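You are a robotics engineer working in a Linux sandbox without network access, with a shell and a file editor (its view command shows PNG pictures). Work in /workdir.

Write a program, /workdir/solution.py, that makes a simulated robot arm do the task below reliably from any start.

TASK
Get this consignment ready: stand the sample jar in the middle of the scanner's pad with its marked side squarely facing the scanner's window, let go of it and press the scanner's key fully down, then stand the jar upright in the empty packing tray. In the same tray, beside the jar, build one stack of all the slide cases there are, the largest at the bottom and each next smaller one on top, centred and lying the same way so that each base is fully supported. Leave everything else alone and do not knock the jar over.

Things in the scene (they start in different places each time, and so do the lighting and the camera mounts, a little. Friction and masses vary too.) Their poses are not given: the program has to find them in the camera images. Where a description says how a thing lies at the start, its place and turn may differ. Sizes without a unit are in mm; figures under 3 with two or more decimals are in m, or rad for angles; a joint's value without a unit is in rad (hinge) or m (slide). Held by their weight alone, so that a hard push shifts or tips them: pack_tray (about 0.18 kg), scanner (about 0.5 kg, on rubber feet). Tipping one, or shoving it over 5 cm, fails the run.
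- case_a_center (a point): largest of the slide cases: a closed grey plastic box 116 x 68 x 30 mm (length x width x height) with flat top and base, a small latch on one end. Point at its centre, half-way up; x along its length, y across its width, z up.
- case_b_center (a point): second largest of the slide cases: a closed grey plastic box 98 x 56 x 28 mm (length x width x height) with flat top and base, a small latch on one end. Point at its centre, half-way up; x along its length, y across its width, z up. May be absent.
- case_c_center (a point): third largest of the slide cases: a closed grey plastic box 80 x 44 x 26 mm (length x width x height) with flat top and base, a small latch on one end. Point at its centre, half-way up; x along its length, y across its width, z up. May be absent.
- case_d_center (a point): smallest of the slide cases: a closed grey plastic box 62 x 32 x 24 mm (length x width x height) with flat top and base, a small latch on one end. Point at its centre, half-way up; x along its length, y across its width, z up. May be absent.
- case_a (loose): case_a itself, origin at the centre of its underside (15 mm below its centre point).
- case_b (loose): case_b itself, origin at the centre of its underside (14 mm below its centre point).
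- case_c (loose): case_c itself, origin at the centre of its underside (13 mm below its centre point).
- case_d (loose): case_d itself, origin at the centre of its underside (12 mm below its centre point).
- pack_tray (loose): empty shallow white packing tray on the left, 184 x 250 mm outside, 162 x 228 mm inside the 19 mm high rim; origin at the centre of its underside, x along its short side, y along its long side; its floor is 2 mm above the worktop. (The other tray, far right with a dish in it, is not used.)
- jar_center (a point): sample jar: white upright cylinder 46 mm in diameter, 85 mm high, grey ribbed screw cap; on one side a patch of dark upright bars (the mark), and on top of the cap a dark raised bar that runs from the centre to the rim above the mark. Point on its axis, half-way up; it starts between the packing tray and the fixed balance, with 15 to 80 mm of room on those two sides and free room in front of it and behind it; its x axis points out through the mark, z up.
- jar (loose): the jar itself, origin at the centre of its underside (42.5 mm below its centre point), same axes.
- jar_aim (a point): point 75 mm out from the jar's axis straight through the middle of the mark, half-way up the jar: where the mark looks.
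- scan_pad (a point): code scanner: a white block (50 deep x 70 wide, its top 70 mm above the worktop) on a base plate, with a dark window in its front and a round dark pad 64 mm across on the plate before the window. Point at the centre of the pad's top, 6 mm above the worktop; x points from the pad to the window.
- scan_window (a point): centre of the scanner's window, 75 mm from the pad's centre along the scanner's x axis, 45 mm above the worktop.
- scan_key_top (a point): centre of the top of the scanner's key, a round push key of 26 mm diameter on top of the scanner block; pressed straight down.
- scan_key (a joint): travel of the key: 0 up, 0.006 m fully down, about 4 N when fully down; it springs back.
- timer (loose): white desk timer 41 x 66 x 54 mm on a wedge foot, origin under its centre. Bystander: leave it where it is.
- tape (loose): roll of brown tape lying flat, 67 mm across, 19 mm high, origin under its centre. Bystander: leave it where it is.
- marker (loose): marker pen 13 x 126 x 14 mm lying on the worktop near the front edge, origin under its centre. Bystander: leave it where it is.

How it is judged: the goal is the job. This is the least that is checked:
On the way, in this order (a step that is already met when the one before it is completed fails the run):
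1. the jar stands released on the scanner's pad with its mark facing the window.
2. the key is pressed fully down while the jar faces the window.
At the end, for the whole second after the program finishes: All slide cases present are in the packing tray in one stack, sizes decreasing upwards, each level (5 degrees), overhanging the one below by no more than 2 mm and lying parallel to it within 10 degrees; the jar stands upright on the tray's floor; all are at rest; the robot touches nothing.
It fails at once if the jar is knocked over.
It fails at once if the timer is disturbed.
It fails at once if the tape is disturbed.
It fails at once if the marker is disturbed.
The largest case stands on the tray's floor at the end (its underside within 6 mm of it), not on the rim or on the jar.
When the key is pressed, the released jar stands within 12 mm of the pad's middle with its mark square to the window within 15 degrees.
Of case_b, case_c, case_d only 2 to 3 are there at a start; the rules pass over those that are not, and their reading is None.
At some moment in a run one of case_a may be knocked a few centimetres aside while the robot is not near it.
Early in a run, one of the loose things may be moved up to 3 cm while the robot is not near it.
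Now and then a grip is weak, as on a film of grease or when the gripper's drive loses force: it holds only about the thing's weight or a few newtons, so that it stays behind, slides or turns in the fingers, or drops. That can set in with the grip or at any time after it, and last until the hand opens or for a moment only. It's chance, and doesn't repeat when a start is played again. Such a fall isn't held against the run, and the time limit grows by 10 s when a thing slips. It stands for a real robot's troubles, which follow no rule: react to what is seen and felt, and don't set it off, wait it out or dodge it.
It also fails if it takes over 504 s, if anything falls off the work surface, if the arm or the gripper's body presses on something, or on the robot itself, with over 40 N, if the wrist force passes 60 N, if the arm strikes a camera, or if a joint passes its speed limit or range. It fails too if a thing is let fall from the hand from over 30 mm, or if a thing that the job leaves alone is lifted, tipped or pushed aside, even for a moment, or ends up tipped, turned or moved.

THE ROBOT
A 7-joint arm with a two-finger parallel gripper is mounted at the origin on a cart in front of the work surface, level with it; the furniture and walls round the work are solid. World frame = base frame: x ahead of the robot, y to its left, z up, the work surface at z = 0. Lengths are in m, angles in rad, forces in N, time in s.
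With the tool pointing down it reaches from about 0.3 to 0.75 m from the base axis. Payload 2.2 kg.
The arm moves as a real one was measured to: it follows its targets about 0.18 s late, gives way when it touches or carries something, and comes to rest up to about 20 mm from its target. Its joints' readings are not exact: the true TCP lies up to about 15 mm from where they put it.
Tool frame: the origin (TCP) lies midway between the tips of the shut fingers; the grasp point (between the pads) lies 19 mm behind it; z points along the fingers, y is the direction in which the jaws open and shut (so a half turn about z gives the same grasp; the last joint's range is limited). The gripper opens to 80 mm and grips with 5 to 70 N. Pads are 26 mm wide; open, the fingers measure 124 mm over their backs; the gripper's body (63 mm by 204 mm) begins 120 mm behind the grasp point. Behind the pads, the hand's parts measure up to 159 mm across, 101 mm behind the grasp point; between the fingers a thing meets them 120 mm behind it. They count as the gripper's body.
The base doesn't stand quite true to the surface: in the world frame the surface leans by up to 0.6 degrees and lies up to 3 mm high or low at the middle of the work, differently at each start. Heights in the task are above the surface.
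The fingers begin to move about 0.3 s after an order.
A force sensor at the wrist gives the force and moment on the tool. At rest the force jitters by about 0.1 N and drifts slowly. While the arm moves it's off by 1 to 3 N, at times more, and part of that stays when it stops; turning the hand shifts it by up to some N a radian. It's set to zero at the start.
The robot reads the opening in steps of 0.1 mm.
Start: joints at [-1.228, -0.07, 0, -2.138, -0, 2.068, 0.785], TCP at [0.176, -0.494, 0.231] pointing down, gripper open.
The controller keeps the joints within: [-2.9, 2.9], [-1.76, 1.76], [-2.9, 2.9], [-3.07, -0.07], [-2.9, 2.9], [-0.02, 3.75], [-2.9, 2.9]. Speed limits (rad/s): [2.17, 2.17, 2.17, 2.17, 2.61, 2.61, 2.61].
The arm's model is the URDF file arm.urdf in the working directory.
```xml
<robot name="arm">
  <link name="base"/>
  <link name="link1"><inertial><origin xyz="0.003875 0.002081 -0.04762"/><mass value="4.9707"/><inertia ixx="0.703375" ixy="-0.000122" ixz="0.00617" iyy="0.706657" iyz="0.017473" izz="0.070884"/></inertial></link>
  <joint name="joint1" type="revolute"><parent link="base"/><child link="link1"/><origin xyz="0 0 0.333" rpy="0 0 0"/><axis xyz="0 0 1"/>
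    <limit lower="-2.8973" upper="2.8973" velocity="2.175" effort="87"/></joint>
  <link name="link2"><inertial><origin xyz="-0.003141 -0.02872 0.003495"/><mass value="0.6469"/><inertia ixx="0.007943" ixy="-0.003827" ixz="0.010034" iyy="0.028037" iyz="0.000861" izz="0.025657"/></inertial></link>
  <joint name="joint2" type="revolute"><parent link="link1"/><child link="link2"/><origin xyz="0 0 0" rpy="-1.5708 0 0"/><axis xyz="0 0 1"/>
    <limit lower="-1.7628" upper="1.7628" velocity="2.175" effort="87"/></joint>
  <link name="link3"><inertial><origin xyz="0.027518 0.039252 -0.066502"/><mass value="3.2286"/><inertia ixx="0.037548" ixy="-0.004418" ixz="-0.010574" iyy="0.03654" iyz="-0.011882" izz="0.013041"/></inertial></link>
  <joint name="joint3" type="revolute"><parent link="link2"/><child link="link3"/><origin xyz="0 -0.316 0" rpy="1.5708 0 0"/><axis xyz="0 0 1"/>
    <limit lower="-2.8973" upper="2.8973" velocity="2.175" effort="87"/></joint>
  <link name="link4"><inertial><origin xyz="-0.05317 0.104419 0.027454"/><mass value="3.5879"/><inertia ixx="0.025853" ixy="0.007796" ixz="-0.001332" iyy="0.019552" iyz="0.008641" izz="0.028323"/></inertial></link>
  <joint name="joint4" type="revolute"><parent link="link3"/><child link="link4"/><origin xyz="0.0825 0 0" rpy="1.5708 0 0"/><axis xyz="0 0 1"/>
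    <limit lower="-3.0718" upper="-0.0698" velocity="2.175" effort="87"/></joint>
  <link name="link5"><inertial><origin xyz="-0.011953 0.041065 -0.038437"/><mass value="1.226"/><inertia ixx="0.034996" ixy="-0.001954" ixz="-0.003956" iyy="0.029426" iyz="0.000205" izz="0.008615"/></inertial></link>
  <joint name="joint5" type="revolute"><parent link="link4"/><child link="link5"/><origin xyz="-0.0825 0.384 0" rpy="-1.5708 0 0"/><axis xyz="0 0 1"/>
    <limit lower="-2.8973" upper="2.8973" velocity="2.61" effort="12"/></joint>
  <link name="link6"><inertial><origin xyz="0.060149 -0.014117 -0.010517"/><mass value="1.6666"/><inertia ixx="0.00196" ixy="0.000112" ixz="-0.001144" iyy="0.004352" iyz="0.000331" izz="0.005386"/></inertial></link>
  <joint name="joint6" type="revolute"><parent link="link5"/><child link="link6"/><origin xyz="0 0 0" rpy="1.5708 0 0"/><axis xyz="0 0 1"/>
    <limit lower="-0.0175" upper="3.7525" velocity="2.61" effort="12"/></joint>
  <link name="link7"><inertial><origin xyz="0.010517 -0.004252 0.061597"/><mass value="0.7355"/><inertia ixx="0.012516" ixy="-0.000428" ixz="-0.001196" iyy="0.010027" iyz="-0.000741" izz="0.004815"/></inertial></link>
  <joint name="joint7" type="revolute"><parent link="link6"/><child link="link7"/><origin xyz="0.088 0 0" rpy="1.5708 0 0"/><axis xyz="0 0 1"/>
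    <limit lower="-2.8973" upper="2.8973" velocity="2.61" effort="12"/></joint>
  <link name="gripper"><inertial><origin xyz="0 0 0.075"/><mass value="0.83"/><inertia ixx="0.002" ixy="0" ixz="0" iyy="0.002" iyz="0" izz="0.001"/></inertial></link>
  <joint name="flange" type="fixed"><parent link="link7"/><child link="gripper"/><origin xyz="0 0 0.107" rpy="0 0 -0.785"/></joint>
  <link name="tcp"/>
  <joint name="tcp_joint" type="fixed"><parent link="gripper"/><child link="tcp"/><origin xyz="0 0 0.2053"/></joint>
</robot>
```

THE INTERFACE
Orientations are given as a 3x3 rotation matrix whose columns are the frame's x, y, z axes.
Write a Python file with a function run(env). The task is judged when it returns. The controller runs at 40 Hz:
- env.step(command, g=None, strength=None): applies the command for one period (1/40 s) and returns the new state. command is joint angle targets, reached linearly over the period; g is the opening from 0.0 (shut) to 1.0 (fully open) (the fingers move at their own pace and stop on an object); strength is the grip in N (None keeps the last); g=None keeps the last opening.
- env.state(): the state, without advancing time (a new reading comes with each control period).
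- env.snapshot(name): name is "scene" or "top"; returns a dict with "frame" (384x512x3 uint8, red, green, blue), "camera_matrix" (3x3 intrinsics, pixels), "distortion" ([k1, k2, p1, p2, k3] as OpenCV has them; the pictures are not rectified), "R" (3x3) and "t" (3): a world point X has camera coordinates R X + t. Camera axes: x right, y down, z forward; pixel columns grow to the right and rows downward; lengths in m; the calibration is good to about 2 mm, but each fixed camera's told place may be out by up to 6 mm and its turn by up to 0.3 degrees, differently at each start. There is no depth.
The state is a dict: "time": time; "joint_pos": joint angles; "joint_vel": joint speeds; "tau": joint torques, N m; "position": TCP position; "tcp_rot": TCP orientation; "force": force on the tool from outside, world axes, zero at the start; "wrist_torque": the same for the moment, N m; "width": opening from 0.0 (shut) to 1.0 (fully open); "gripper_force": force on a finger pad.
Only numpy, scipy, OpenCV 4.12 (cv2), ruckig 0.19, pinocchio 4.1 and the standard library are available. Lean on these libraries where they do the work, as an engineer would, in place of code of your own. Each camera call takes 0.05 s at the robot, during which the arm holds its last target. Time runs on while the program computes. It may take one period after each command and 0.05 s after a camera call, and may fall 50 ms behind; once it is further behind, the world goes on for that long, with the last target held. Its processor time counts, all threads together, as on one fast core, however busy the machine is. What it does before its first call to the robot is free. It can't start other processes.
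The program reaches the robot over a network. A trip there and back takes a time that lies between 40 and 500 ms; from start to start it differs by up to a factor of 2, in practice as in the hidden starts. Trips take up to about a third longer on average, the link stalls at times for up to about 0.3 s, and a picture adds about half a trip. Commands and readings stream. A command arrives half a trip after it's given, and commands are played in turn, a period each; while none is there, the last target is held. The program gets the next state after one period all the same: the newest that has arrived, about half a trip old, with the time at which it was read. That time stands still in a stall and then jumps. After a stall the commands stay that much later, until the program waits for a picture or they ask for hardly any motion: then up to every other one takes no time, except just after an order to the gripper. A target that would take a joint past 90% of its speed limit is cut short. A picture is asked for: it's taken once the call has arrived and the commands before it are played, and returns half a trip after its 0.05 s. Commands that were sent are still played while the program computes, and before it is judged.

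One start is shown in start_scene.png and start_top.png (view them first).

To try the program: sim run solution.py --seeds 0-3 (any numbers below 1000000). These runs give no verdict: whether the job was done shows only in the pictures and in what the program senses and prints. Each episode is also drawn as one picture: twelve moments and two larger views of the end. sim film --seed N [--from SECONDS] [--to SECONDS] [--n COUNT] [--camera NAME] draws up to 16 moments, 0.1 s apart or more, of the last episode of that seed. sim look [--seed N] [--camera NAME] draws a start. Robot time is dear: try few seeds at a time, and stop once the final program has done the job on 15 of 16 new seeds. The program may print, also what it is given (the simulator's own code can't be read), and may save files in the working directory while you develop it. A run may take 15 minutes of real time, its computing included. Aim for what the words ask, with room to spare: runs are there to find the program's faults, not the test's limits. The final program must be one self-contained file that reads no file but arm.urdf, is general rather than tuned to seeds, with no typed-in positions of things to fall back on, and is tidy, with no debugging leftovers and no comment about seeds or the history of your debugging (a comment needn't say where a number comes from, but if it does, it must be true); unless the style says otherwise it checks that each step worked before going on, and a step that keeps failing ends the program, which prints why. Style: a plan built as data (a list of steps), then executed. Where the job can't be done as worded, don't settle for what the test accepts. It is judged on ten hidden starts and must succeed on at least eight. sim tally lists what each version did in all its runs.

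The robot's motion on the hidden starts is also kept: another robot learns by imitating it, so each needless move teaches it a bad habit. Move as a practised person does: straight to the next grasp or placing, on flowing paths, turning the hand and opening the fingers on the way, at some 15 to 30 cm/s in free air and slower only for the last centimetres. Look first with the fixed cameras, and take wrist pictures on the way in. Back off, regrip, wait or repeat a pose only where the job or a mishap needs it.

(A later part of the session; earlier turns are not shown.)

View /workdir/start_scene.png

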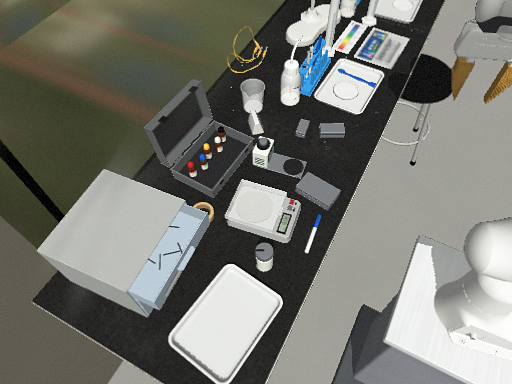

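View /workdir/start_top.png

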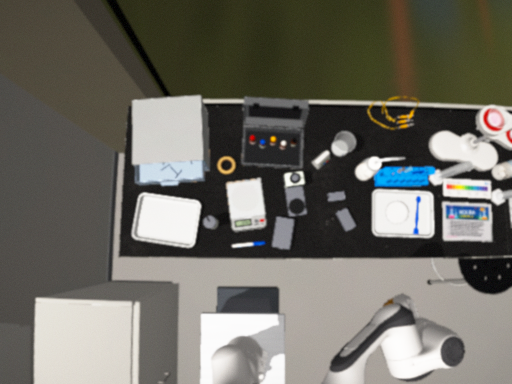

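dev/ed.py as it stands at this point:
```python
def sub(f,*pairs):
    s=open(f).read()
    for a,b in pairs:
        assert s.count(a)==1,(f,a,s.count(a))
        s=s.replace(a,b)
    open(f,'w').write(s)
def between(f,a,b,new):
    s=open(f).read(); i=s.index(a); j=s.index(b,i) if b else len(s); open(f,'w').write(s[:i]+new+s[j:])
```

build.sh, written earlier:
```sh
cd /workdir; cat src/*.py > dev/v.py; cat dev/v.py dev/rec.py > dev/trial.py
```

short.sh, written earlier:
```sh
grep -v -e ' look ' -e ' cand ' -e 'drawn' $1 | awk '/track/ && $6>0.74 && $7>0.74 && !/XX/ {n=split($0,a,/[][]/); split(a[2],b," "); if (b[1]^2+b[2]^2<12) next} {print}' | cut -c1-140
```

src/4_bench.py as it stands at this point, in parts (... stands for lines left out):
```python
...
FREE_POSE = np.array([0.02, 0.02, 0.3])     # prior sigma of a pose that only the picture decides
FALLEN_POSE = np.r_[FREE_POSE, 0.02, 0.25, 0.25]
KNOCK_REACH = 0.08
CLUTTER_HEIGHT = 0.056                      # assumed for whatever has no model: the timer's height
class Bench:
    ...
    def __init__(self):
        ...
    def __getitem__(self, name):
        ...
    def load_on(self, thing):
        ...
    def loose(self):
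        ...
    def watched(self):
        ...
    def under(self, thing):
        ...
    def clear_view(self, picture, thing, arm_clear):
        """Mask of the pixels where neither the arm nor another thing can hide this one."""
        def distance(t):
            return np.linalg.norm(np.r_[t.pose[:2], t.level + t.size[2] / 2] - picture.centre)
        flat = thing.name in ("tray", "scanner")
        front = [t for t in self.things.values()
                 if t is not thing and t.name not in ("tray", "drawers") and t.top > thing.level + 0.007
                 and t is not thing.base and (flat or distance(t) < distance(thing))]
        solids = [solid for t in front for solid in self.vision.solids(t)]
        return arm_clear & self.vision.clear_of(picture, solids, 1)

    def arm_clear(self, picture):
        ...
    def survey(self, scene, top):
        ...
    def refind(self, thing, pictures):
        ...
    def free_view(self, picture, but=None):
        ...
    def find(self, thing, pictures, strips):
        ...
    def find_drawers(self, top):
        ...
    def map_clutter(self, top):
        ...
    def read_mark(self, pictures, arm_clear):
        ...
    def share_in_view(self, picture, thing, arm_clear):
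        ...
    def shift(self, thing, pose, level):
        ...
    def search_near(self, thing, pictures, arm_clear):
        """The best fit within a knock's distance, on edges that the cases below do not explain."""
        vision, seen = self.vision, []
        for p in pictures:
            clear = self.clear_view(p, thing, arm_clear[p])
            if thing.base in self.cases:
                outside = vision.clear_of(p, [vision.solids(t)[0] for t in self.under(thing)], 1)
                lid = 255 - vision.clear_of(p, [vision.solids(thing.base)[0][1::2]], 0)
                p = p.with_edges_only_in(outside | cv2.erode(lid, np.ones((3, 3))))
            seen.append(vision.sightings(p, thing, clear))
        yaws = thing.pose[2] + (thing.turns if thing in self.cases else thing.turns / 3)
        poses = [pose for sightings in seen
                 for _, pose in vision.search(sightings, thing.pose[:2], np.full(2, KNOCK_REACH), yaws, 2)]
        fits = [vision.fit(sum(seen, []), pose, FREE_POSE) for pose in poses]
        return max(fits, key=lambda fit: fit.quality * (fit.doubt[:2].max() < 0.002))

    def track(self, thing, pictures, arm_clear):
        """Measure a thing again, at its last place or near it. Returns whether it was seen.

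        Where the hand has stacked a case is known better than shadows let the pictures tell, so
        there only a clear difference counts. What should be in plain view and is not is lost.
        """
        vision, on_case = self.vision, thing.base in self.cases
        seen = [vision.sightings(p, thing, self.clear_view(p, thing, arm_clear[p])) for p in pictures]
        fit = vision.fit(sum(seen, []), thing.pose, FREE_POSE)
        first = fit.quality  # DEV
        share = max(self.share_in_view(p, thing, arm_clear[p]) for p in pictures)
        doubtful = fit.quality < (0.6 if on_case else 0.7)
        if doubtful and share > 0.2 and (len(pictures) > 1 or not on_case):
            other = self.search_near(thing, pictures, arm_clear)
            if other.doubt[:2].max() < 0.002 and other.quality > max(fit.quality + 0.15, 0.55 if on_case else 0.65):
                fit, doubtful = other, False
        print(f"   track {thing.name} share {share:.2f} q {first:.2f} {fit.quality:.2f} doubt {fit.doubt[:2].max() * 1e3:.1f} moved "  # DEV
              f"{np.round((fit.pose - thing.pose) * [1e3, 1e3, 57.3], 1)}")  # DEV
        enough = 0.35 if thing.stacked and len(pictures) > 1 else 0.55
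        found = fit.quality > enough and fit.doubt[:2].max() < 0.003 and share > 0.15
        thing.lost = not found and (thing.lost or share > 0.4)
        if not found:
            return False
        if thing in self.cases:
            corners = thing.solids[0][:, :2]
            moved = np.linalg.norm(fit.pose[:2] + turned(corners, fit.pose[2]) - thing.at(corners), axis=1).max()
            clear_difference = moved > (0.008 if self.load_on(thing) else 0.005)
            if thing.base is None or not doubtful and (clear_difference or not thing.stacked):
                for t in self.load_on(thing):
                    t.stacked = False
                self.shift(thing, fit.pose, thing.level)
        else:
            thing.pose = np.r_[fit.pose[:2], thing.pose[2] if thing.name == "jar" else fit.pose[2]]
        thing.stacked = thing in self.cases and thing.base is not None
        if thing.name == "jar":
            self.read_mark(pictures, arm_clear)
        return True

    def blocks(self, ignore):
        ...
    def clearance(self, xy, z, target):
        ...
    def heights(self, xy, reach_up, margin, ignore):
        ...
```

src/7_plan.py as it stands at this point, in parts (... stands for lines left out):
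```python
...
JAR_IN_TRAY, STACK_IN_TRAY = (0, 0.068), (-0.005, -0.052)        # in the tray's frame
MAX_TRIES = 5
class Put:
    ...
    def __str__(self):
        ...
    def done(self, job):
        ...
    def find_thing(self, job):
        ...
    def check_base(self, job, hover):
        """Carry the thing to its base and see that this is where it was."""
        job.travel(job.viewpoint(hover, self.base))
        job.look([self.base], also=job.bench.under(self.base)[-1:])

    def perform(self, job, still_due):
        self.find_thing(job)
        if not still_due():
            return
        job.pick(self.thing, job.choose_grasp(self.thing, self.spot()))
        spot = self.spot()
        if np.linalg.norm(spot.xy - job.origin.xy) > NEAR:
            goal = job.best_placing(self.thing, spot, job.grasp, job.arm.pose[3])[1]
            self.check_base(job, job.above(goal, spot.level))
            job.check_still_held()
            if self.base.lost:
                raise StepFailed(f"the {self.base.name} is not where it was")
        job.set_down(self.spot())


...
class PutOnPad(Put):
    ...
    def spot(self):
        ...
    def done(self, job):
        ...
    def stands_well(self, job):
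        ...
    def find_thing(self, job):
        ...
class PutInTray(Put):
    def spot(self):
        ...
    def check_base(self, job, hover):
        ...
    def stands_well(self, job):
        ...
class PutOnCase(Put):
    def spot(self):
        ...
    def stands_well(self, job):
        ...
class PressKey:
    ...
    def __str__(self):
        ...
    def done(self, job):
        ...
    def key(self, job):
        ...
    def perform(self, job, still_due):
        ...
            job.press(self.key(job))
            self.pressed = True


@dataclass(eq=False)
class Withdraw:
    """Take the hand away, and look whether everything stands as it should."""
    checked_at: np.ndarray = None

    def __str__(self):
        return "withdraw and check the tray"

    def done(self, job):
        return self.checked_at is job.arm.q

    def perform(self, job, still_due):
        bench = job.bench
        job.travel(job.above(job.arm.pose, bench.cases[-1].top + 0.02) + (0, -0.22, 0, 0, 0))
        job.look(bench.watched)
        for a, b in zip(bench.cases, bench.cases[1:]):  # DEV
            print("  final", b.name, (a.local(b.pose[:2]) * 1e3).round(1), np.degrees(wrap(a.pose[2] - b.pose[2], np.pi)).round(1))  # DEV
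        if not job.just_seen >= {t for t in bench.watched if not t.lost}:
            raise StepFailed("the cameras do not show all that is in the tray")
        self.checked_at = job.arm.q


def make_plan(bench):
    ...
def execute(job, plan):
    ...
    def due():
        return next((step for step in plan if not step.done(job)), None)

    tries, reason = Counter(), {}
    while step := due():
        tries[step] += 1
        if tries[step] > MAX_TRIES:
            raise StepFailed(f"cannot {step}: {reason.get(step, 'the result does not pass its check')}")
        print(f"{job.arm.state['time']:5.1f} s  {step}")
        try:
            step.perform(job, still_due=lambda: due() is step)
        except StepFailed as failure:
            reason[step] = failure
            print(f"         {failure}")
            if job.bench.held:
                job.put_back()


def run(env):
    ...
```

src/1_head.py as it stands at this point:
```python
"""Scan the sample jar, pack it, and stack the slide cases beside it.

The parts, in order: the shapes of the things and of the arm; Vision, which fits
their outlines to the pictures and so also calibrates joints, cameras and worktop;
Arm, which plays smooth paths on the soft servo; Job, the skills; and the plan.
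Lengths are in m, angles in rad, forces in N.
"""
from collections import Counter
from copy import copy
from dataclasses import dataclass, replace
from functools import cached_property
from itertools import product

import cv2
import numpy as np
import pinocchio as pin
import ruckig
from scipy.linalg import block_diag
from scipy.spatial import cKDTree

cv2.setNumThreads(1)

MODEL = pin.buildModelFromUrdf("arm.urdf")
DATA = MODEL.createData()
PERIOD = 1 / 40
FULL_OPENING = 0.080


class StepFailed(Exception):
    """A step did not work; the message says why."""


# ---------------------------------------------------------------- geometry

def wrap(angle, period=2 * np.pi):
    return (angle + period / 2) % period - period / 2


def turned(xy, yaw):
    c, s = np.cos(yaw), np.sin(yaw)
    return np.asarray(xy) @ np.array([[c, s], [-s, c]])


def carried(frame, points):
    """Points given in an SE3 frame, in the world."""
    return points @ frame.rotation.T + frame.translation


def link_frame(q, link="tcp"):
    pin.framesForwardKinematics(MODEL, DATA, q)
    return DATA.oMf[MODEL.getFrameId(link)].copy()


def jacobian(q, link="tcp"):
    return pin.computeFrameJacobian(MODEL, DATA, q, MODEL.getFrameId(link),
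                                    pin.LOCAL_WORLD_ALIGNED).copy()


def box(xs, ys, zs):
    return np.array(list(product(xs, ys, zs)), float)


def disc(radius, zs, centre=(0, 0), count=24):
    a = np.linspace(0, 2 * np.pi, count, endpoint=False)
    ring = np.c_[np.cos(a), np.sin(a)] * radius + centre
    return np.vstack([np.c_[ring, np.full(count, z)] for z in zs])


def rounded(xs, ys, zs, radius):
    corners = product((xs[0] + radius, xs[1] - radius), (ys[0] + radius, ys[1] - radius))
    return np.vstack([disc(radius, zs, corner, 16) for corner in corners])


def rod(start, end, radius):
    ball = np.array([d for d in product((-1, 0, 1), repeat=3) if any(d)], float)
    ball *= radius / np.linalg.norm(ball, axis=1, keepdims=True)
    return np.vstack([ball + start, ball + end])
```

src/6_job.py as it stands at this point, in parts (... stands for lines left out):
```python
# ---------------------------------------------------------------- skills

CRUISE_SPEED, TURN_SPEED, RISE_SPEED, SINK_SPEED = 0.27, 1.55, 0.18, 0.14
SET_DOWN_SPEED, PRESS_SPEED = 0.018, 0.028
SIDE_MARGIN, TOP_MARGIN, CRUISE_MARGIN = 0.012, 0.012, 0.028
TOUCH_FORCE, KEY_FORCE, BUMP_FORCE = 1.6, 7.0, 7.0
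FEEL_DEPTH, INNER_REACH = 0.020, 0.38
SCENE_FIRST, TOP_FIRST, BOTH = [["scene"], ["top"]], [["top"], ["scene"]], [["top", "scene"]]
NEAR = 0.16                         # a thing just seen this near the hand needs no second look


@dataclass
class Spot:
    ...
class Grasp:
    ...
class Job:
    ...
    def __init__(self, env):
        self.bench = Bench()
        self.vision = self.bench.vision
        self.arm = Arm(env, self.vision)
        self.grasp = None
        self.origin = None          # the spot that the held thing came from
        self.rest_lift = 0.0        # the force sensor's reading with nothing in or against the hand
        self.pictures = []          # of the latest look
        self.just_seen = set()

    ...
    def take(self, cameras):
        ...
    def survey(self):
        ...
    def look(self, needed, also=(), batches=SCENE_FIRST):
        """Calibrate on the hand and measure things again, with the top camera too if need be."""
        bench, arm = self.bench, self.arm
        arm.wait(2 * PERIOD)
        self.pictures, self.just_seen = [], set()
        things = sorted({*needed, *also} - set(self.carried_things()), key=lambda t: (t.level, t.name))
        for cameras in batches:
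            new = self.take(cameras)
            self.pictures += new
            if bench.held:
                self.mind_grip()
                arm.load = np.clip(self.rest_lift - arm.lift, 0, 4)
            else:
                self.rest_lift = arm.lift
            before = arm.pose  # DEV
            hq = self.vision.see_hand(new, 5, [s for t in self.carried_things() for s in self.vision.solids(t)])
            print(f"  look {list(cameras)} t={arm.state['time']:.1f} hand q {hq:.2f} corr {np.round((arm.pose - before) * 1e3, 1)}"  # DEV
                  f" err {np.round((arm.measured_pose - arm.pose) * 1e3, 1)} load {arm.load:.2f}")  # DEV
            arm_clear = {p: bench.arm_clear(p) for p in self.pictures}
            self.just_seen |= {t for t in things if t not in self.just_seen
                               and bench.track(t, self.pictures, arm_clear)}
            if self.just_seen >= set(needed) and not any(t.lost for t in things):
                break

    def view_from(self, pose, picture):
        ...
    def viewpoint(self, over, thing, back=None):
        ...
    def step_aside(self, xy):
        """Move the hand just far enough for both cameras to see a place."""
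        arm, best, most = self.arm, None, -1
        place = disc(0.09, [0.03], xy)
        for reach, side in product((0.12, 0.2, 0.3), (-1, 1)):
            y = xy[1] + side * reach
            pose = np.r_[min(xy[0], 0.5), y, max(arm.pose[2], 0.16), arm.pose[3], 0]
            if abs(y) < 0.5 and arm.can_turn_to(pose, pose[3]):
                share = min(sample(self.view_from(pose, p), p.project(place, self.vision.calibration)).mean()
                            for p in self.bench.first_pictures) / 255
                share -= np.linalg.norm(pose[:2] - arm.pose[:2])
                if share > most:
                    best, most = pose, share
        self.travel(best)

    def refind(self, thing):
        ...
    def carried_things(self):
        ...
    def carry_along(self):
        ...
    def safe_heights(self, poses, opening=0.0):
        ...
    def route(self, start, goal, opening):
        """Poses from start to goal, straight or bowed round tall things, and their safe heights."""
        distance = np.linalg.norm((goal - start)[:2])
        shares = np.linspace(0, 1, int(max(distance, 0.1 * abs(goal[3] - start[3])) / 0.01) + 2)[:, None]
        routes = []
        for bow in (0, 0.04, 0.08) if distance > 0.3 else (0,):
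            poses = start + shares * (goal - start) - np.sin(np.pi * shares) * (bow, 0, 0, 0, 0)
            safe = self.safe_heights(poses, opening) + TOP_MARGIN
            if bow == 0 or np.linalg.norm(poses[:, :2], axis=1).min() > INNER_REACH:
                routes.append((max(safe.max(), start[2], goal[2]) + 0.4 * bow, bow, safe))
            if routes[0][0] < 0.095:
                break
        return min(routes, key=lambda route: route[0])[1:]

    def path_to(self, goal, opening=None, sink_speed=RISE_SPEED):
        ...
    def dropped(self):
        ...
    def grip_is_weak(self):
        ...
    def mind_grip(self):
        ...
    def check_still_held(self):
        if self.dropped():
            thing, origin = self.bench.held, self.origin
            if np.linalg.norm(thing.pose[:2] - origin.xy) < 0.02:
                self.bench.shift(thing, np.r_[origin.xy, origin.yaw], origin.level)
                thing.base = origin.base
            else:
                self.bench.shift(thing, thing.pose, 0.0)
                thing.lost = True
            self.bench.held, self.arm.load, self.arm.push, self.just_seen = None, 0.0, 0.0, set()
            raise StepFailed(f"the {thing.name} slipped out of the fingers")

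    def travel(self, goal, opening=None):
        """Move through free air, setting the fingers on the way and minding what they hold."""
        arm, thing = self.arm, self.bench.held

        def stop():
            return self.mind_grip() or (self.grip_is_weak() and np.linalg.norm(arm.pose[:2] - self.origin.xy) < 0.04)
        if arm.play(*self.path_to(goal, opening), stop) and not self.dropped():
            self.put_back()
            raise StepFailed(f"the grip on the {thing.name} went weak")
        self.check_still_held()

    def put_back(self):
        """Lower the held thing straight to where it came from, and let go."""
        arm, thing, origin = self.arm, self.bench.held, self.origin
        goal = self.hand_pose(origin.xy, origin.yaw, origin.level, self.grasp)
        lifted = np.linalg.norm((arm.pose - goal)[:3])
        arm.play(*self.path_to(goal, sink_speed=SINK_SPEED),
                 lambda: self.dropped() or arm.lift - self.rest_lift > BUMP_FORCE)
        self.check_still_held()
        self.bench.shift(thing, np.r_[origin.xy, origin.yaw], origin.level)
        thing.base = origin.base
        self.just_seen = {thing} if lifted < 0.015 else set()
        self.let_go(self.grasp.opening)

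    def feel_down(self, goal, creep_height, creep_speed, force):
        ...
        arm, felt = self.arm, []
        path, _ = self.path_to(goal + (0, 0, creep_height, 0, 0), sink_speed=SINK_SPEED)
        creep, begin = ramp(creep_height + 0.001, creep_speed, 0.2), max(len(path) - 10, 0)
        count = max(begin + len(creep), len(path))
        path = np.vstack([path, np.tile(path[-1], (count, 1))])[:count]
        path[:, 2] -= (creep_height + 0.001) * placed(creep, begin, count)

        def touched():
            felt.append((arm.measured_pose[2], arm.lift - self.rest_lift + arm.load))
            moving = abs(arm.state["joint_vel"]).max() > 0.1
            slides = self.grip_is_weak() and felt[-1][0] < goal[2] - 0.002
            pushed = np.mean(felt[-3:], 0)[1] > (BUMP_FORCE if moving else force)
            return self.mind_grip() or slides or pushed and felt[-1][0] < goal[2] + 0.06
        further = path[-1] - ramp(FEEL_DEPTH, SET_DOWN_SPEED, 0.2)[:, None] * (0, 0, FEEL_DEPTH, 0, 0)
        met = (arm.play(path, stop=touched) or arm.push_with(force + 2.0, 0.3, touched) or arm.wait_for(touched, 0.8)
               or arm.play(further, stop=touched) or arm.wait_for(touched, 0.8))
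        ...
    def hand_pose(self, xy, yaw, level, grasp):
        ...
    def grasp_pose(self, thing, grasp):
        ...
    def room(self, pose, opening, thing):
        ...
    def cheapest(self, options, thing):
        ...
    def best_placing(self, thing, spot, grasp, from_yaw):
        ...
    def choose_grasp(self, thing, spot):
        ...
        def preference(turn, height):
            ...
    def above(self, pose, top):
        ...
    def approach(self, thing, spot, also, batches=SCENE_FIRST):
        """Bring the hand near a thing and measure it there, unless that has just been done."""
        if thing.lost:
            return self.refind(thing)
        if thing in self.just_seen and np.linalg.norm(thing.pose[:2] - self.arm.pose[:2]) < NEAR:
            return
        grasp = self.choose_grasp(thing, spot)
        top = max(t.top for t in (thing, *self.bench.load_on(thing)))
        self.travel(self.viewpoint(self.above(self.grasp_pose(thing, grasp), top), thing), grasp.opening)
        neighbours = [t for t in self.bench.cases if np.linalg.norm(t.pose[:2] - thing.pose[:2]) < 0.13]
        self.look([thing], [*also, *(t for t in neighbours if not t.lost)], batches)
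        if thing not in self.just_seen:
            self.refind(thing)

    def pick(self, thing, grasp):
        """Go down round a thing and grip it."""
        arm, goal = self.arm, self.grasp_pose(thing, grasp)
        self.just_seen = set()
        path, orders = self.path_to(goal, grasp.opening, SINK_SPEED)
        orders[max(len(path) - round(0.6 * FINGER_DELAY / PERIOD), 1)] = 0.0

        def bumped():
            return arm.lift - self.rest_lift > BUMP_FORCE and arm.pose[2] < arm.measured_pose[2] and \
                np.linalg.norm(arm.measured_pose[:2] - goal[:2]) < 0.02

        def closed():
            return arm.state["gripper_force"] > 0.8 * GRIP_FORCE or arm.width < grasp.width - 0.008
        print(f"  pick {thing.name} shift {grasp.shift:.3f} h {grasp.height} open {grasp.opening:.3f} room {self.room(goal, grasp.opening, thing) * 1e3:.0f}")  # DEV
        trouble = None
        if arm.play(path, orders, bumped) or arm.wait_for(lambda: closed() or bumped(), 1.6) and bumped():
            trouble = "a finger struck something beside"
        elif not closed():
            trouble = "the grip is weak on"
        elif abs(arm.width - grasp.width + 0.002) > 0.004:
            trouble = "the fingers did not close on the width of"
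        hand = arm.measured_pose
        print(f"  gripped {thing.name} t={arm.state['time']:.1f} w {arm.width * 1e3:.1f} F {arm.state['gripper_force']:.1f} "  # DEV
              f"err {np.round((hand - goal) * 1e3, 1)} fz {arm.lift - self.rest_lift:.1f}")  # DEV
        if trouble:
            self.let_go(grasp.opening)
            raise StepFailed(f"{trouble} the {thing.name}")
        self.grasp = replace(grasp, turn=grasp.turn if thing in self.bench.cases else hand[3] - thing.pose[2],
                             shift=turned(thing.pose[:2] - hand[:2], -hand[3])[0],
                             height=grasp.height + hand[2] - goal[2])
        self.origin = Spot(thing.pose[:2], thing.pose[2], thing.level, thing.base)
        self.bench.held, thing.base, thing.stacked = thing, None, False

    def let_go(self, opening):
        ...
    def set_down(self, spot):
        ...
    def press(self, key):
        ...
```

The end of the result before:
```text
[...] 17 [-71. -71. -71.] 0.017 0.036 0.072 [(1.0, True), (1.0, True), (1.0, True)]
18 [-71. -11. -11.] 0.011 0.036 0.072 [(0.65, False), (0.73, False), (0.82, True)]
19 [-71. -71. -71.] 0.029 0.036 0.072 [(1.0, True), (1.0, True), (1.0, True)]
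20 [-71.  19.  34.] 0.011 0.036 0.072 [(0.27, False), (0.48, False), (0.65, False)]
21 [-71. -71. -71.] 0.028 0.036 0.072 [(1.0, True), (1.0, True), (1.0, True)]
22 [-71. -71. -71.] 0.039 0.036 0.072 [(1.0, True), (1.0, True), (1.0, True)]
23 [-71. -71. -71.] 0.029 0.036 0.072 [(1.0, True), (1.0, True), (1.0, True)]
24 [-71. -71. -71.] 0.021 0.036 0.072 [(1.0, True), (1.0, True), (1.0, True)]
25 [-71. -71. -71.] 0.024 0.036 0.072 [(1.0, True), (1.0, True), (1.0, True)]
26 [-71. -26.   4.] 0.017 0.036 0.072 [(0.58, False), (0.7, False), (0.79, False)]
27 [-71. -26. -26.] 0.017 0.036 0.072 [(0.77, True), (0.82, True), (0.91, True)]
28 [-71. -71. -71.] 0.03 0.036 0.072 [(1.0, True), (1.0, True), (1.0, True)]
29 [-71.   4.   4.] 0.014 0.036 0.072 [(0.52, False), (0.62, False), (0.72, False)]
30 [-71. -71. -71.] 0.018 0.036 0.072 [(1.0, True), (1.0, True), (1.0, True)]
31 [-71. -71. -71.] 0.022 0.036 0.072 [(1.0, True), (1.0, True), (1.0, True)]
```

```bash
cd /workdir; cat > /tmp/e.py <<'EOF'
import sys; sys.path.insert(0,'dev')
from ed import *
sub('src/4_bench.py',
("""        found = fit.quality > enough and fit.doubt[:2].max() < 0.003 and share > 0.15
        thing.lost = not found and (thing.lost or share > 0.4)
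""","""        found = fit.quality > enough and fit.doubt[:2].max() < 0.003 and share > 0.15
        thing.lost = not found and (thing.lost or share > 0.4 and fit.quality <= enough)
"""))
sub('src/7_plan.py',
("""        job.travel(job.viewpoint(hover, self.base))
        job.look([self.base], also=job.bench.under(self.base)[-1:])
""","""        bottom = [self.base, *job.bench.under(self.base)][-1]
        job.travel(job.viewpoint(hover, bottom))
        job.look([bottom], also=[self.base])
"""),
("""            if job.bench.held:
                job.put_back()
""","""            if job.bench.held:
                with suppress(StepFailed):          # a thing lost on the way is searched for next
                    job.put_back()
"""),
("""    checked_at: np.ndarray = None
""","""    grips_checked: int = None
"""),
("self.checked_at is job.arm.q\n\n","self.grips_checked == job.grips\n\n"),
("self.checked_at = job.arm.q","self.grips_checked = job.grips"))
sub('src/1_head.py',("from copy import copy","from contextlib import suppress\nfrom copy import copy"))
sub('src/6_job.py',
("        self.grasp = None\n","        self.grasp = None\n        self.grips = 0              # how many have been made\n"),
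("        self.just_seen = set()\n        path, orders","        self.just_seen, self.grips = set(), self.grips + 1\n        path, orders"),
("arm, best, most = self.arm, None, -1\n        place","arm, best, most = self.arm, self.arm.pose, -1\n        place"),
("""            if self.just_seen >= set(needed) and not any(t.lost for t in things):
""","""            unsettled = [t for t in things if t.lost or t.base in bench.cases and not t.stacked]
            if self.just_seen >= set(needed) and not unsettled:
"""))
EOF
python3 /tmp/e.py; sh build.sh; sim run dev/trial.py --seeds 6-9 > logs/r3.txt; sh dev/short.sh logs/r3.txt
```

```text
seed 6: ran (70.18 s, 1.27 s of it while the program computed)
  peaks (forces smoothed over 0.04 s; joint_speed as a share of its limit): {'wrist_N': 11.96, 'joint_speed': 0.55}
  printed:
        mark -77.3
      0.9 s  put the jar on the scanner
        mark -4.2
      pick jar shift 0.000 h 0.036 open 0.072 room 30
      gripped jar t=8.0 w 43.2 F 40.0 err [-0.7 -1.   0.5 -0.9  2.4] fz 0.2
      set jar t=12.2 err [ 0.1 -0.4  2.5  3.  -0.9] ref -1.0 fz 5.4 room 37
     12.8 s  press the scanner's key
        mark -0.9
      on pad [ 0.4 -2.3] -0.8
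      key travel 5.0 bottom -4.4 F 12.5
     17.0 s  put the jar on the tray
      pick jar shift 0.000 h 0.036 open 0.072 room 37
      gripped jar t=20.3 w 43.2 F 40.0 err [ 0.2  0.4  0.4  0.3 -0.8] fz 1.1
      set jar t=25.9 err [-0.5 -1.5 -2.1 -0.9  3.1] ref -1.0 fz 3.5 room 21
     26.4 s  put the case_a on the tray
       track case_a share 0.72 q 0.12 0.98 doubt 0.5 moved [ 1.3 42.1 -0.2]
        mark 0.9
      pick case_a shift 0.000 h 0.008 open 0.080 room 53
      gripped case_a t=33.1 w 65.4 F 38.8 err [ 0.1  0.3  0.2 -0.  -0.4] fz 0.7
      set case_a t=33.3 err [ 6.470e+01 -6.430e+02 -5.200e+00 -2.707e+02 -4.000e-01] ref -3.4 fz -0.2 room 13
       near wall case_a [0.14784374 0.74049068]
     33.8 s  put the case_a on the tray
       track case_a share 0.77 q 0.47 0.47 doubt 1.4 moved [-0.9  1.2  0.1]
        mark -0.2
       track case_a share 0.78 q 0.50 0.50 doubt 1.4 moved [-1.   1.4  0.1]
       near wall case_a [0.1478338  0.74049346]
      pick case_a shift 0.000 h 0.008 open 0.080 room 54
      gripped case_a t=37.8 w 65.0 F 40.2 err [-0.1  0.2  0.2 -0.1 -0.4] fz 0.1
      set case_a t=41.8 err [-0.6 -1.4  0.8  0.   3.5] ref -1.0 fz 1.2 room 13
     42.3 s  put the case_b on the case_a
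        mark -0.2
      pick case_b shift 0.000 h 0.008 open 0.076 room 18
      gripped case_b t=47.2 w 53.2 F 37.9 err [-0.3 -0.2  1.  -0.5  0.6] fz -0.1
      set case_b t=52.2 err [-0.  -1.1 -0.8 -0.8  1.3] ref -1.0 fz 1.3 room 30
     52.7 s  put the case_d on the case_b
        mark 0.2
      pick case_d shift 0.000 h 0.008 open 0.052 room 73
      gripped case_d t=58.5 w 29.2 F 37.3 err [-0.3  0.9  0.5  2.4  2. ] fz 0.1
      set case_d t=64.8 err [-0.6 -1.4 -1.8 -1.2  2.6] ref -1.0 fz 3.8 room 51
     65.3 s  withdraw and check the tray
        mark 0.0
      final case_b [ 0.  -1.1] 0.0
      final case_d [-0.5 -1.4] 0.1
     67.6 s  done
    WEAK 0.17 s after grip at t=33.2, lasted 0.10, opened, pos [ 0.543 -0.37   0.016]
    GRIPS 6
    LOG run_52932_2335.pkl
seed 7: ran (77.98 s, 1.43 s of it while the program computed)
  peaks (forces smoothed over 0.04 s; joint_speed as a share of its limit): {'wrist_N': 11.24, 'joint_speed': 0.72}
  printed:
        mark -156.9
      1.2 s  put the jar on the scanner
       track jar share 1.00 q 0.64 0.64 doubt 0.5 moved [3.5 1.6 7.7]
        mark 1.9
      pick jar shift 0.000 h 0.036 open 0.072 room 24
      gripped jar t=8.8 w 43.2 F 40.0 err [-0.9  0.2  0.3  0.   1.8] fz 0.1
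      set jar t=14.0 err [-0.4 -0.1  0.8  3.1  1.2] ref -1.0 fz 5.4 room 17
     14.4 s  press the scanner's key
       track tray share 0.71 q 1.00 1.00 doubt 0.4 moved [ 3.1  2.3 -0. ]
       track jar share 1.00 q 0.92 0.92 doubt 0.5 moved [-0.  -3.9 -3.3]
        mark 1.8
      on pad [-1.8 -4.2] 1.3
      key travel 5.8 bottom -5.5 F 11.9
     18.9 s  put the jar on the tray
      pick jar shift 0.000 h 0.036 open 0.072 room 19
      gripped jar t=22.2 w 43.2 F 40.0 err [-0.4  0.7  0.1  0.3  1.4] fz 0.9
      set jar t=27.5 err [ 0.4 -1.2  0.8 -1.   0.4] ref -1.0 fz 5.9 room 19
     28.0 s  put the case_a on the tray
       track case_a share 0.74 q 0.15 0.15 doubt 1.7 moved [-4.8 -0.6  1.5]
        mark -5.8
       track case_a share 0.74 q 0.15 0.15 doubt 1.7 moved [-4.8 -0.6  1.5]
       track case_a share 1.00 q 0.04 0.70 doubt 0.3 moved [-50.2  18.2   0.3]
       track case_c share 1.00 q 0.79 0.79 doubt 0.6 moved [4.  1.8 0. ]
       track case_d share 1.00 q 0.87 0.87 doubt 0.4 moved [4.4 2.7 0.3]
        mark -0.0
      pick case_a shift 0.000 h 0.008 open 0.080 room 30
      gripped case_a t=38.7 w 65.4 F 40.0 err [-0.2  0.   1.  -0.   2.7] fz 1.1
      set case_a t=42.4 err [-1.6 -2.   2.  -0.6  7.2] ref -1.0 fz 2.1 room 14
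     42.9 s  put the case_c on the case_a
        mark -0.1
      pick case_c shift 0.000 h 0.008 open 0.064 room 54
      gripped case_c t=49.2 w 41.5 F 40.0 err [-0.1  1.2 -0.1 -0.3  2.1] fz 0.1
             the grip on the case_c went weak
     50.5 s  put the case_c on the case_a
      pick case_c shift 0.000 h 0.008 open 0.064 room 54
      gripped case_c t=51.7 w 40.9 F 40.0 err [-0.3  1.8  0.2  0.2  3.9] fz 0.1
      set case_c t=57.9 err [ 0.1 -1.   0.1 -0.4  1.6] ref -1.0 fz 1.7 room 34
     58.4 s  put the case_d on the case_c
        mark -0.1
      pick case_d shift 0.000 h 0.008 open 0.052 room 65
      gripped case_d t=64.1 w 29.2 F 34.2 err [ 0.6  0.6  0.6 -0.1 -0.2] fz -0.1
             the grip on the case_d went weak
     65.4 s  put the case_d on the case_c
      pick case_d shift 0.000 h 0.008 open 0.052 room 65
      gripped case_d t=66.7 w 28.8 F 40.2 err [0.5 0.7 0.7 0.  0.3] fz 0.5
       track case_c share 0.35 q 0.70 0.70 doubt 1.1 moved [ 1.2 -1.1 -0.4]
      set case_d t=72.0 err [-0.1 -0.6  0.7 -1.   0.3] ref -1.0 fz 2.6 room 56
     72.5 s  withdraw and check the tray
        mark 0.2
      final case_c [ 0.2 -1. ] 0.0
      final case_d [-0.1 -0.6] 0.1
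     75.1 s  done
    WEAK 0.16 s after grip at t=49.4, lasted 0.63, opened, pos [ 0.531 -0.437  0.016]
    WEAK 0.22 s after grip at t=64.4, lasted 0.56, opened, pos [ 0.495 -0.314  0.018]
    GRIPS 7
    LOG run_49888_2525.pkl
seed 8: ran (80.91 s, 1.0 s of it while the program computed)
  peaks (forces smoothed over 0.04 s; joint_speed as a share of its limit): {'wrist_N': 10.78, 'joint_speed': 0.46}
  printed:
        mark 72.6
      1.2 s  put the jar on the scanner
        mark 0.2
      pick jar shift 0.000 h 0.036 open 0.072 room 28
      gripped jar t=8.7 w 43.2 F 40.0 err [-0.6  0.3  0.6 -0.9  1.2] fz 2.1
      set jar t=13.0 err [-1.1  0.2  2.3  0.6  3.7] ref -1.0 fz 1.1 room 18
     13.5 s  press the scanner's key
        mark 2.5
      on pad [ 0.1 -0.5] 2.0
      key travel 5.7 bottom -7.6 F 10.7
     18.1 s  put the jar on the tray
      pick jar shift 0.000 h 0.036 open 0.072 room 18
      gripped jar t=21.3 w 42.7 F 39.7 err [-1.   0.8 -0.1  0.2  3.1] fz 1.5
      set jar t=27.0 err [-0.5 -2.1 -1.6  0.8  4.5] ref -1.0 fz 1.1 room 27
     27.5 s  put the case_a on the tray
       track case_a share 0.78 q 0.09 0.85 doubt 0.6 moved [23.6 37.8 -0.2]
        mark -1.2
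      pick case_a shift 0.000 h 0.008 open 0.080 room 30
      gripped case_a t=34.4 w 65.2 F 40.0 err [-0.3  0.4 -0.1  0.2  1.6] fz 0.5
      set case_a t=39.1 err [-0.  -1.1 -1.7 -0.6  3.3] ref -1.0 fz 2.3 room 13
     39.7 s  put the case_b on the case_a
        mark -0.4
      pick case_b shift 0.000 h 0.008 open 0.076 room 25
      gripped case_b t=44.9 w 52.9 F 40.0 err [ 0.2 -0.5  1.   2.6 -0.7] fz 0.6
      set case_b t=49.9 err [ 0.6 -0.7  0.8  0.6  0.1] ref -1.0 fz 7.0 room 25
     50.4 s  put the case_c on the case_b
        mark 0.0
      pick case_c shift 0.000 h 0.008 open 0.064 room 66
      gripped case_c t=56.3 w 41.2 F 34.4 err [0.  0.7 0.4 2.4 2. ] fz 0.8
      set case_c t=62.1 err [-0.1 -0.3 -0.5 -1.3  0.1] ref -1.0 fz 1.9 room 40
     62.5 s  put the case_d on the case_c
        mark -0.0
      pick case_d shift 0.000 h 0.008 open 0.052 room 12
      gripped case_d t=68.8 w 28.9 F 40.2 err [ 0.6 -0.   0.4  1.9 -0.6] fz 0.3
      set case_d t=74.9 err [-1.  -0.8 -2.3 -0.9  2.8] ref -1.0 fz 3.9 room 57
     75.5 s  withdraw and check the tray
        mark -0.1
      final case_b [ 0.5 -0.8] -0.0
      final case_c [-0.2 -0.3] 0.1
      final case_d [-1.1 -0.7] 0.1
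     78.1 s  done
    WEAK 2.03 s after grip at t=10.8, lasted 2.28, opened, pos [ 0.579 -0.194  0.051]
    GRIPS 6
    LOG run_50273_2687.pkl
seed 9: ran (78.39 s, 0.91 s of it while the program computed)
  peaks (forces smoothed over 0.04 s; joint_speed as a share of its limit): {'wrist_N': 10.91, 'joint_speed': 0.72}
  printed:
        mark -127.6
      0.9 s  put the jar on the scanner
        mark 0.6
      pick jar shift 0.000 h 0.036 open 0.072 room 17
      gripped jar t=7.9 w 43.2 F 40.0 err [-0.2 -0.4  0.4 -1.1  0.5] fz 1.1
             the grip on the jar went weak
      9.2 s  put the jar on the scanner
      pick jar shift 0.000 h 0.036 open 0.072 room 17
      gripped jar t=10.5 w 42.7 F 39.8 err [ 0.3 -0.3  0.4  0.   1.2] fz 0.7
      set jar t=14.9 err [-0.7  0.7  1.   1.7  2.8] ref -1.0 fz 4.7 room 17
     15.4 s  press the scanner's key
        mark -1.2
      on pad [0.5 0.6] -1.3
      key travel 5.9 bottom -7.5 F 10.0
     19.7 s  put the jar on the tray
      pick jar shift 0.000 h 0.036 open 0.072 room 17
      gripped jar t=22.9 w 42.5 F 40.0 err [-0.8  0.5  0.1  0.1  2.4] fz 0.8
      set jar t=28.1 err [ 0.  -1.3 -1.1 -1.   1.4] ref -1.0 fz 1.1 room 24
     28.6 s  put the case_a on the tray
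        mark -4.6
      pick case_a shift 0.000 h 0.008 open 0.080 room 62
      gripped case_a t=34.7 w 65.2 F 40.1 err [-0.3  1.3 -0.1  0.5  2.8] fz 0.3
      set case_a t=38.8 err [-1.3 -1.6 -1.5 -0.4  6.7] ref -1.0 fz 0.7 room 13
     39.3 s  put the case_b on the case_a
        mark -0.3
      pick case_b shift 0.000 h 0.008 open 0.076 room 39
      gripped case_b t=44.8 w 53.2 F 37.4 err [ 0.3  0.3  0.7 -0.4 -0.3] fz -0.2
      set case_b t=50.0 err [-0.  -0.9 -1.1 -0.6  0.9] ref -1.0 fz 1.3 room 30
     50.5 s  put the case_c on the case_b
        mark -0.1
      pick case_c shift 0.000 h 0.008 open 0.064 room 18
      gripped case_c t=55.5 w 40.8 F 40.0 err [ 0.4 -0.1  1.   1.3 -0.7] fz 0.1
      set case_c t=60.6 err [-0.3  0.3 -0.3 -0.8 -0.2] ref -1.0 fz 1.2 room 47
     61.1 s  put the case_d on the case_c
        mark -0.1
      pick case_d shift 0.000 h 0.008 open 0.052 room 48
      gripped case_d t=67.0 w 29.2 F 36.3 err [ 0.2  0.9 -0.   2.1  2.6] fz 0.8
      set case_d t=72.9 err [-0.3 -1.1 -1.5 -0.9  1.4] ref -1.0 fz 2.8 room 63
     73.5 s  withdraw and check the tray
        mark 0.1
      final case_b [-0.1 -0.9] 0.0
      final case_c [-0.3  0.3] 0.0
      final case_d [-0.4 -1.1] 0.1
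     75.9 s  done
    WEAK 0.18 s after grip at t=8.1, lasted 0.65, opened, pos [0.55  0.115 0.046]
    GRIPS 7
    LOG run_49540_2698.pkl
4 run
```

```bash
cd /workdir; cat > dev/weak.py <<'EOF'
import pickle,glob,numpy as np,sys
for f in sys.argv[1:]:
    log=pickle.load(open(f,'rb')); S=[(l[2],l[3]) for l in log if l[0]=='step']
    t0=None; ev=[]
    for g,s in S:
        F=s['gripper_force']
        if t0 is None and g==0 and F>35: t0=s['time']; z0=s['position'][2]
        if t0 is not None and F<24 and g==0: ev.append(s)
        elif ev:
            print(f[-14:], 'w %.1f->%.1f'%(ev[0]['width']*80,ev[-1]['width']*80),'t %.1f (+%.2f) dur %.2f'%(ev[0]['time'],ev[0]['time']-t0,ev[-1]['time']-ev[0]['time']),'F',np.round([e['gripper_force'] for e in ev[::max(1,len(ev)//6)]],1),'fz',np.round([e['force'][2] for e in ev[::max(1,len(ev)//6)]],1),'dz',np.round([(e['position'][2]-z0)*1e3 for e in ev[::max(1,len(ev)//6)]]))
            ev=[]
            if F<30: t0=None
        if g>0 and F<5: t0=None
EOF
python3 dev/weak.py data/run_*.pkl; python3 dev/replay.py run_49888_2525.pkl case_a | grep case_a
```

View /workdir/pics/a.png

```text
49176_2263.pkl w 29.5->31.1 t 54.7 (+0.15) dur 0.38 F [22.2  7.7  6.7  6.6  6.6  6.6  6.6  6.6] fz [ 0.1 -0.   0.2  0.1  0.2  0.3  0.1 -0.3] dz [-0. -0. -0. -0. -0. -0. -0.  0.]
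49176_3026.pkl w 41.6->42.7 t 71.3 (+1.18) dur 0.94 F [22.9 12.8 12.6 12.6 12.6 12.6 12.6] fz [-0.6 -0.3 -0.3 -0.3  0.   1.2  2. ] dz [11. 12. 10.  6.  5.  2.  1.]
49540_2698.pkl w 43.8->45.1 t 8.1 (+0.18) dur 0.63 F [12.4  2.8  2.4  2.4  2.4  2.4  2.4] fz [ 0.3 -0.2  0.  -0.1 -0.8  0.8  0.1] dz [0. 0. 0. 0. 1. 5. 5.]
49888_2525.pkl w 42.1->43.5 t 49.4 (+0.16) dur 0.61 F [16.7  6.8  2.3  2.1  2.1  2.1  2.1  2.1] fz [ 0.   0.3 -0.   0.  -0.  -0.4 -0.4 -0.6] dz [-0. -0. -0. -0. -0.  0.  0.  2.]
49888_2525.pkl w 29.7->30.2 t 64.4 (+0.22) dur 0.53 F [21.2 15.4 15.3 15.3 15.3 15.3 15.3 15.3] fz [-0.2 -0.2 -0.2 -0.2 -0.2 -0.7 -1.5 -0.9] dz [-0. -0. -0. -0. -0.  0.  1.  3.]
50273_2687.pkl w 43.2->43.5 t 10.8 (+2.03) dur 2.28 F [23.5 17.9 17.9 17.9 17.9 17.9] fz [-1.5 -1.2 -1.1 -1.3 -1.4 -1.4] dz [67. 32. 32. 32. 25. 14.]
51026_2419.pkl w 42.1->42.8 t 46.9 (+0.16) dur 0.48 F [17.9 11.  10.7 10.7 10.7 10.7 10.7] fz [ 0.3  0.2  0.4  0.1 -0.1 -0.1 -1.1] dz [-0. -0. -0. -0. -0. -0.  0.]
51026_2419.pkl w 29.7->31.6 t 66.1 (+5.05) dur 0.39 F [22.2  3.   2.8  2.8  2.8  2.8  2.8  2.8] fz [-0.6  0.   0.3  0.5  0.6  0.8  0.7  0.9] dz [60. 60. 60. 60. 60. 60. 59. 59.]
51026_2960.pkl w 43.8->43.8 t 18.2 (+0.31) dur 0.65 F [13.8 13.8 13.8 13.8 13.8 13.8 13.8] fz [ 0.3  0.3  0.5  0.2 -1.4 -2.2 -0.4] dz [0. 0. 0. 0. 1. 2. 7.]
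51026_2960.pkl w 43.2->43.2 t 24.5 (+0.24) dur 0.57 F [23.6 23.2 23.2 23.2 23.2 23.2] fz [ 0.7  0.7  0.7  0.7 -2.4 -1.4] dz [ 0. -0.  0.  0.  0.  3.]
un_5275942.pkl w 43.5->44.0 t 9.6 (+1.74) dur 0.07 F [16.6 13.6 12.7 12.4] fz [-1.4 -0.8 -0.1 -0.1] dz [74. 73. 72. 71.]
un_5275942.pkl w 65.7->66.9 t 32.2 (+0.16) dur 2.07 F [23.4 13.3 13.3 13.3 13.3 13.3] fz [ 0.6  0.4 -0.1 -0.2  1.6  1.9] dz [-0. -0.  1.  3.  2. -5.]
52932_2335.pkl w 66.3->67.3 t 33.2 (+0.17) dur 0.08 F [16.6  6.9  4.4  3.8] fz [ 0.2  0.1  0.1 -0.1] dz [0. 0. 0. 0.]
 28.0 s  put the case_a on the tray
   track case_a share 0.74 q 0.15 0.15 doubt 1.7 moved [-4.8 -0.6  1.5]
   track case_a share 0.74 q 0.15 0.15 doubt 1.7 moved [-4.8 -0.6  1.5]
   track case_a share 1.00 q 0.04 0.70 doubt 0.3 moved [-50.2  18.2   0.3]
  pick case_a shift 0.000 h 0.008 open 0.080 room 30
  gripped case_a t=38.7 w 65.4 F 40.0 err [-0.2  0.   1.  -0.   2.7] fz 1.1
  set case_a t=42.4 err [-1.6 -2.   2.  -0.6  7.2] ref -1.0 fz 2.1 room 14
 42.9 s  put the case_c on the case_a
   track case_a share 1.00 q 0.98 0.98 doubt 0.7 moved [ 1.4 -0.4 -0.2]
 50.5 s  put the case_c on the case_a
   track case_a share 0.64 q 0.85 0.85 doubt 0.8 moved [ 1.8 -0.8 -0.7]
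   track case_a share 0.87 q 0.98 0.98 doubt 0.7 moved [ 1.5 -0.4 -0.2]
   track case_a share 0.42 q 0.88 0.88 doubt 0.9 moved [ 1.8 -1.1 -0.2]
   track case_a share 0.87 q 0.98 0.98 doubt 0.7 moved [ 1.4 -0.4 -0.2]
```

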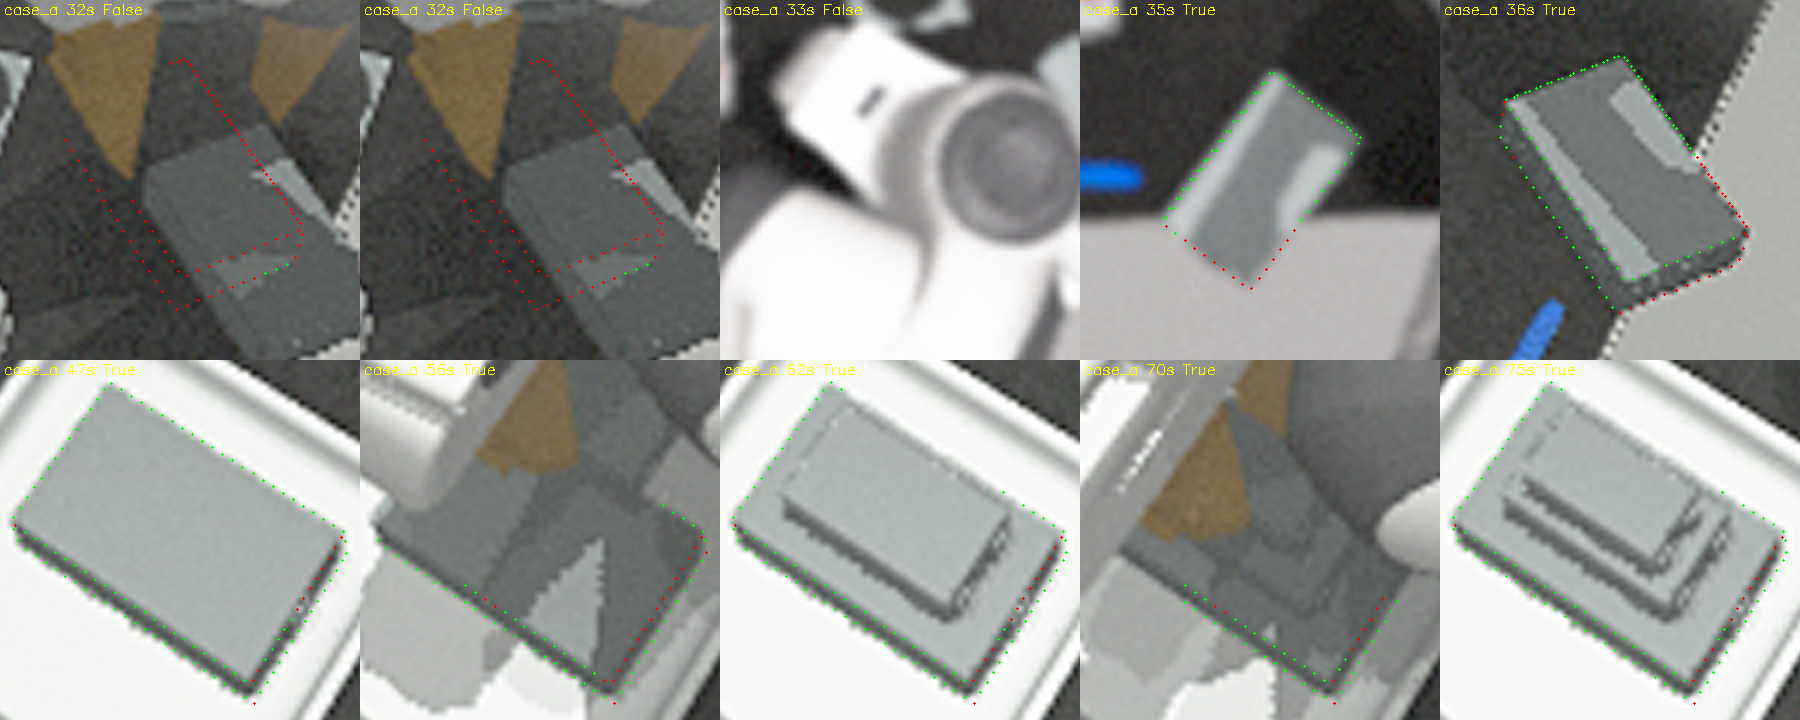

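```bash
cd /workdir; cat > /tmp/e.py <<'EOF'
import sys; sys.path.insert(0,'dev')
from ed import *
sub('src/4_bench.py',
("""            seen.append(vision.sightings(p, thing, clear))
        yaws =""","""            sightings = vision.sightings(p, thing, clear)
            if thing.base is None:          # it may now overhang the light floor, or touch something white
                sightings = [replace(s, outline=replace(s.outline, sign=0)) for s in sightings]
            seen.append(sightings)
        yaws ="""))
between('src/6_job.py','    def travel(self, goal','    def put_back(self)','''    def grip_fails(self):
        """Whether the held thing is gone, or the grip is weak while it can still be put straight back."""
        return self.mind_grip() or self.grip_is_weak() and distance(self.arm.pose, self.origin.xy) < 0.04

    def give_up_grip(self):
        self.check_still_held()
        thing = self.bench.held
        self.put_back()
        raise StepFailed(f"the grip on the {thing.name} went weak")

    def travel(self, goal, opening=None):
        """Move through free air, setting the fingers on the way and minding what they hold."""
        if self.arm.play(*self.path_to(goal, opening), self.grip_fails):
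            self.give_up_grip()
        self.check_still_held()

''')
sub('src/6_job.py',
("""        def touched():
            felt.append(""","""        def touched():
            if distance(arm.measured_pose, goal) > ARRIVED:
                return self.grip_fails()
            felt.append("""),
("""        self.check_still_held()
        if not met:
""","""        self.check_still_held()
        if met and not felt:
            self.give_up_grip()
        if not met:
"""),
("FEEL_DEPTH, INNER_REACH = 0.020, 0.38","FEEL_DEPTH, ARRIVED, INNER_REACH = 0.020, 0.015, 0.38"),
("np.linalg.norm(thing.pose[:2] - origin.xy) < 0.02","distance(thing.pose, origin.xy) < 0.02"),
("np.linalg.norm(pose[:2] - arm.pose[:2])","distance(pose, arm.pose)"),
("np.linalg.norm(thing.pose[:2] - self.arm.pose[:2]) < NEAR","distance(thing.pose, self.arm.pose) < NEAR"),
("np.linalg.norm(t.pose[:2] - thing.pose[:2]) < 0.13","distance(t.pose, thing.pose) < 0.13"),
("""arm.measured_pose[2] and \\
                np.linalg.norm(arm.measured_pose[:2] - goal[:2]) < 0.02""","""arm.measured_pose[2] and \\
                distance(arm.measured_pose, goal) < 0.02"""),
("""        distance = np.linalg.norm((goal - start)[:2])
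        shares = np.linspace(0, 1, int(max(distance, 0.1""","""        length = distance(start, goal)
        shares = np.linspace(0, 1, int(max(length, 0.1"""),
("if distance > 0.3 else","if length > 0.3 else"))
sub('src/7_plan.py',("np.linalg.norm(spot.xy - job.origin.xy) > NEAR","distance(spot.xy, job.origin.xy) > NEAR"))
sub('src/1_head.py',("def turned(xy, yaw):",'''def distance(a, b):
    """Between two places, seen from above."""
    return np.hypot(a[0] - b[0], a[1] - b[1])


def turned(xy, yaw):'''))
sub('src/4_bench.py',("def distance(t):","def depth(t):"),("distance(t) < distance(thing)","depth(t) < depth(thing)"))
EOF
python3 /tmp/e.py; sh build.sh; for f in run_49888_2525 run_52932_2335 run_50273_2687; do python3 dev/replay.py $f.pkl case_a | grep 'track case_a' | head -3; echo; done
```

```text
   track case_a share 0.74 q 0.15 0.77 doubt 0.4 moved [-50.5  19.1   0.3]
   track case_a share 1.00 q 0.74 0.74 doubt 0.4 moved [ 0.  -0.6 -0. ]
   track case_a share 1.00 q 0.03 0.03 doubt 18.3 moved [ 2.6  5.9 13.5]

   track case_a share 0.72 q 0.12 0.98 doubt 0.5 moved [ 1.3 42.1 -0.2]
   track case_a share 0.71 q 0.97 0.97 doubt 0.5 moved [-0.1 -1.  -0.1]
   track case_a share 0.04 q 0.00 0.00 doubt 20.0 moved [0. 0. 0.]

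   track case_a share 0.78 q 0.09 0.85 doubt 0.6 moved [23.6 37.8 -0.2]
   track case_a share 1.00 q 0.98 0.98 doubt 0.7 moved [ 1.4  0.4 -0.2]
   track case_a share 0.70 q 0.96 0.96 doubt 0.9 moved [ 1.7  0.6 -0.1]
```

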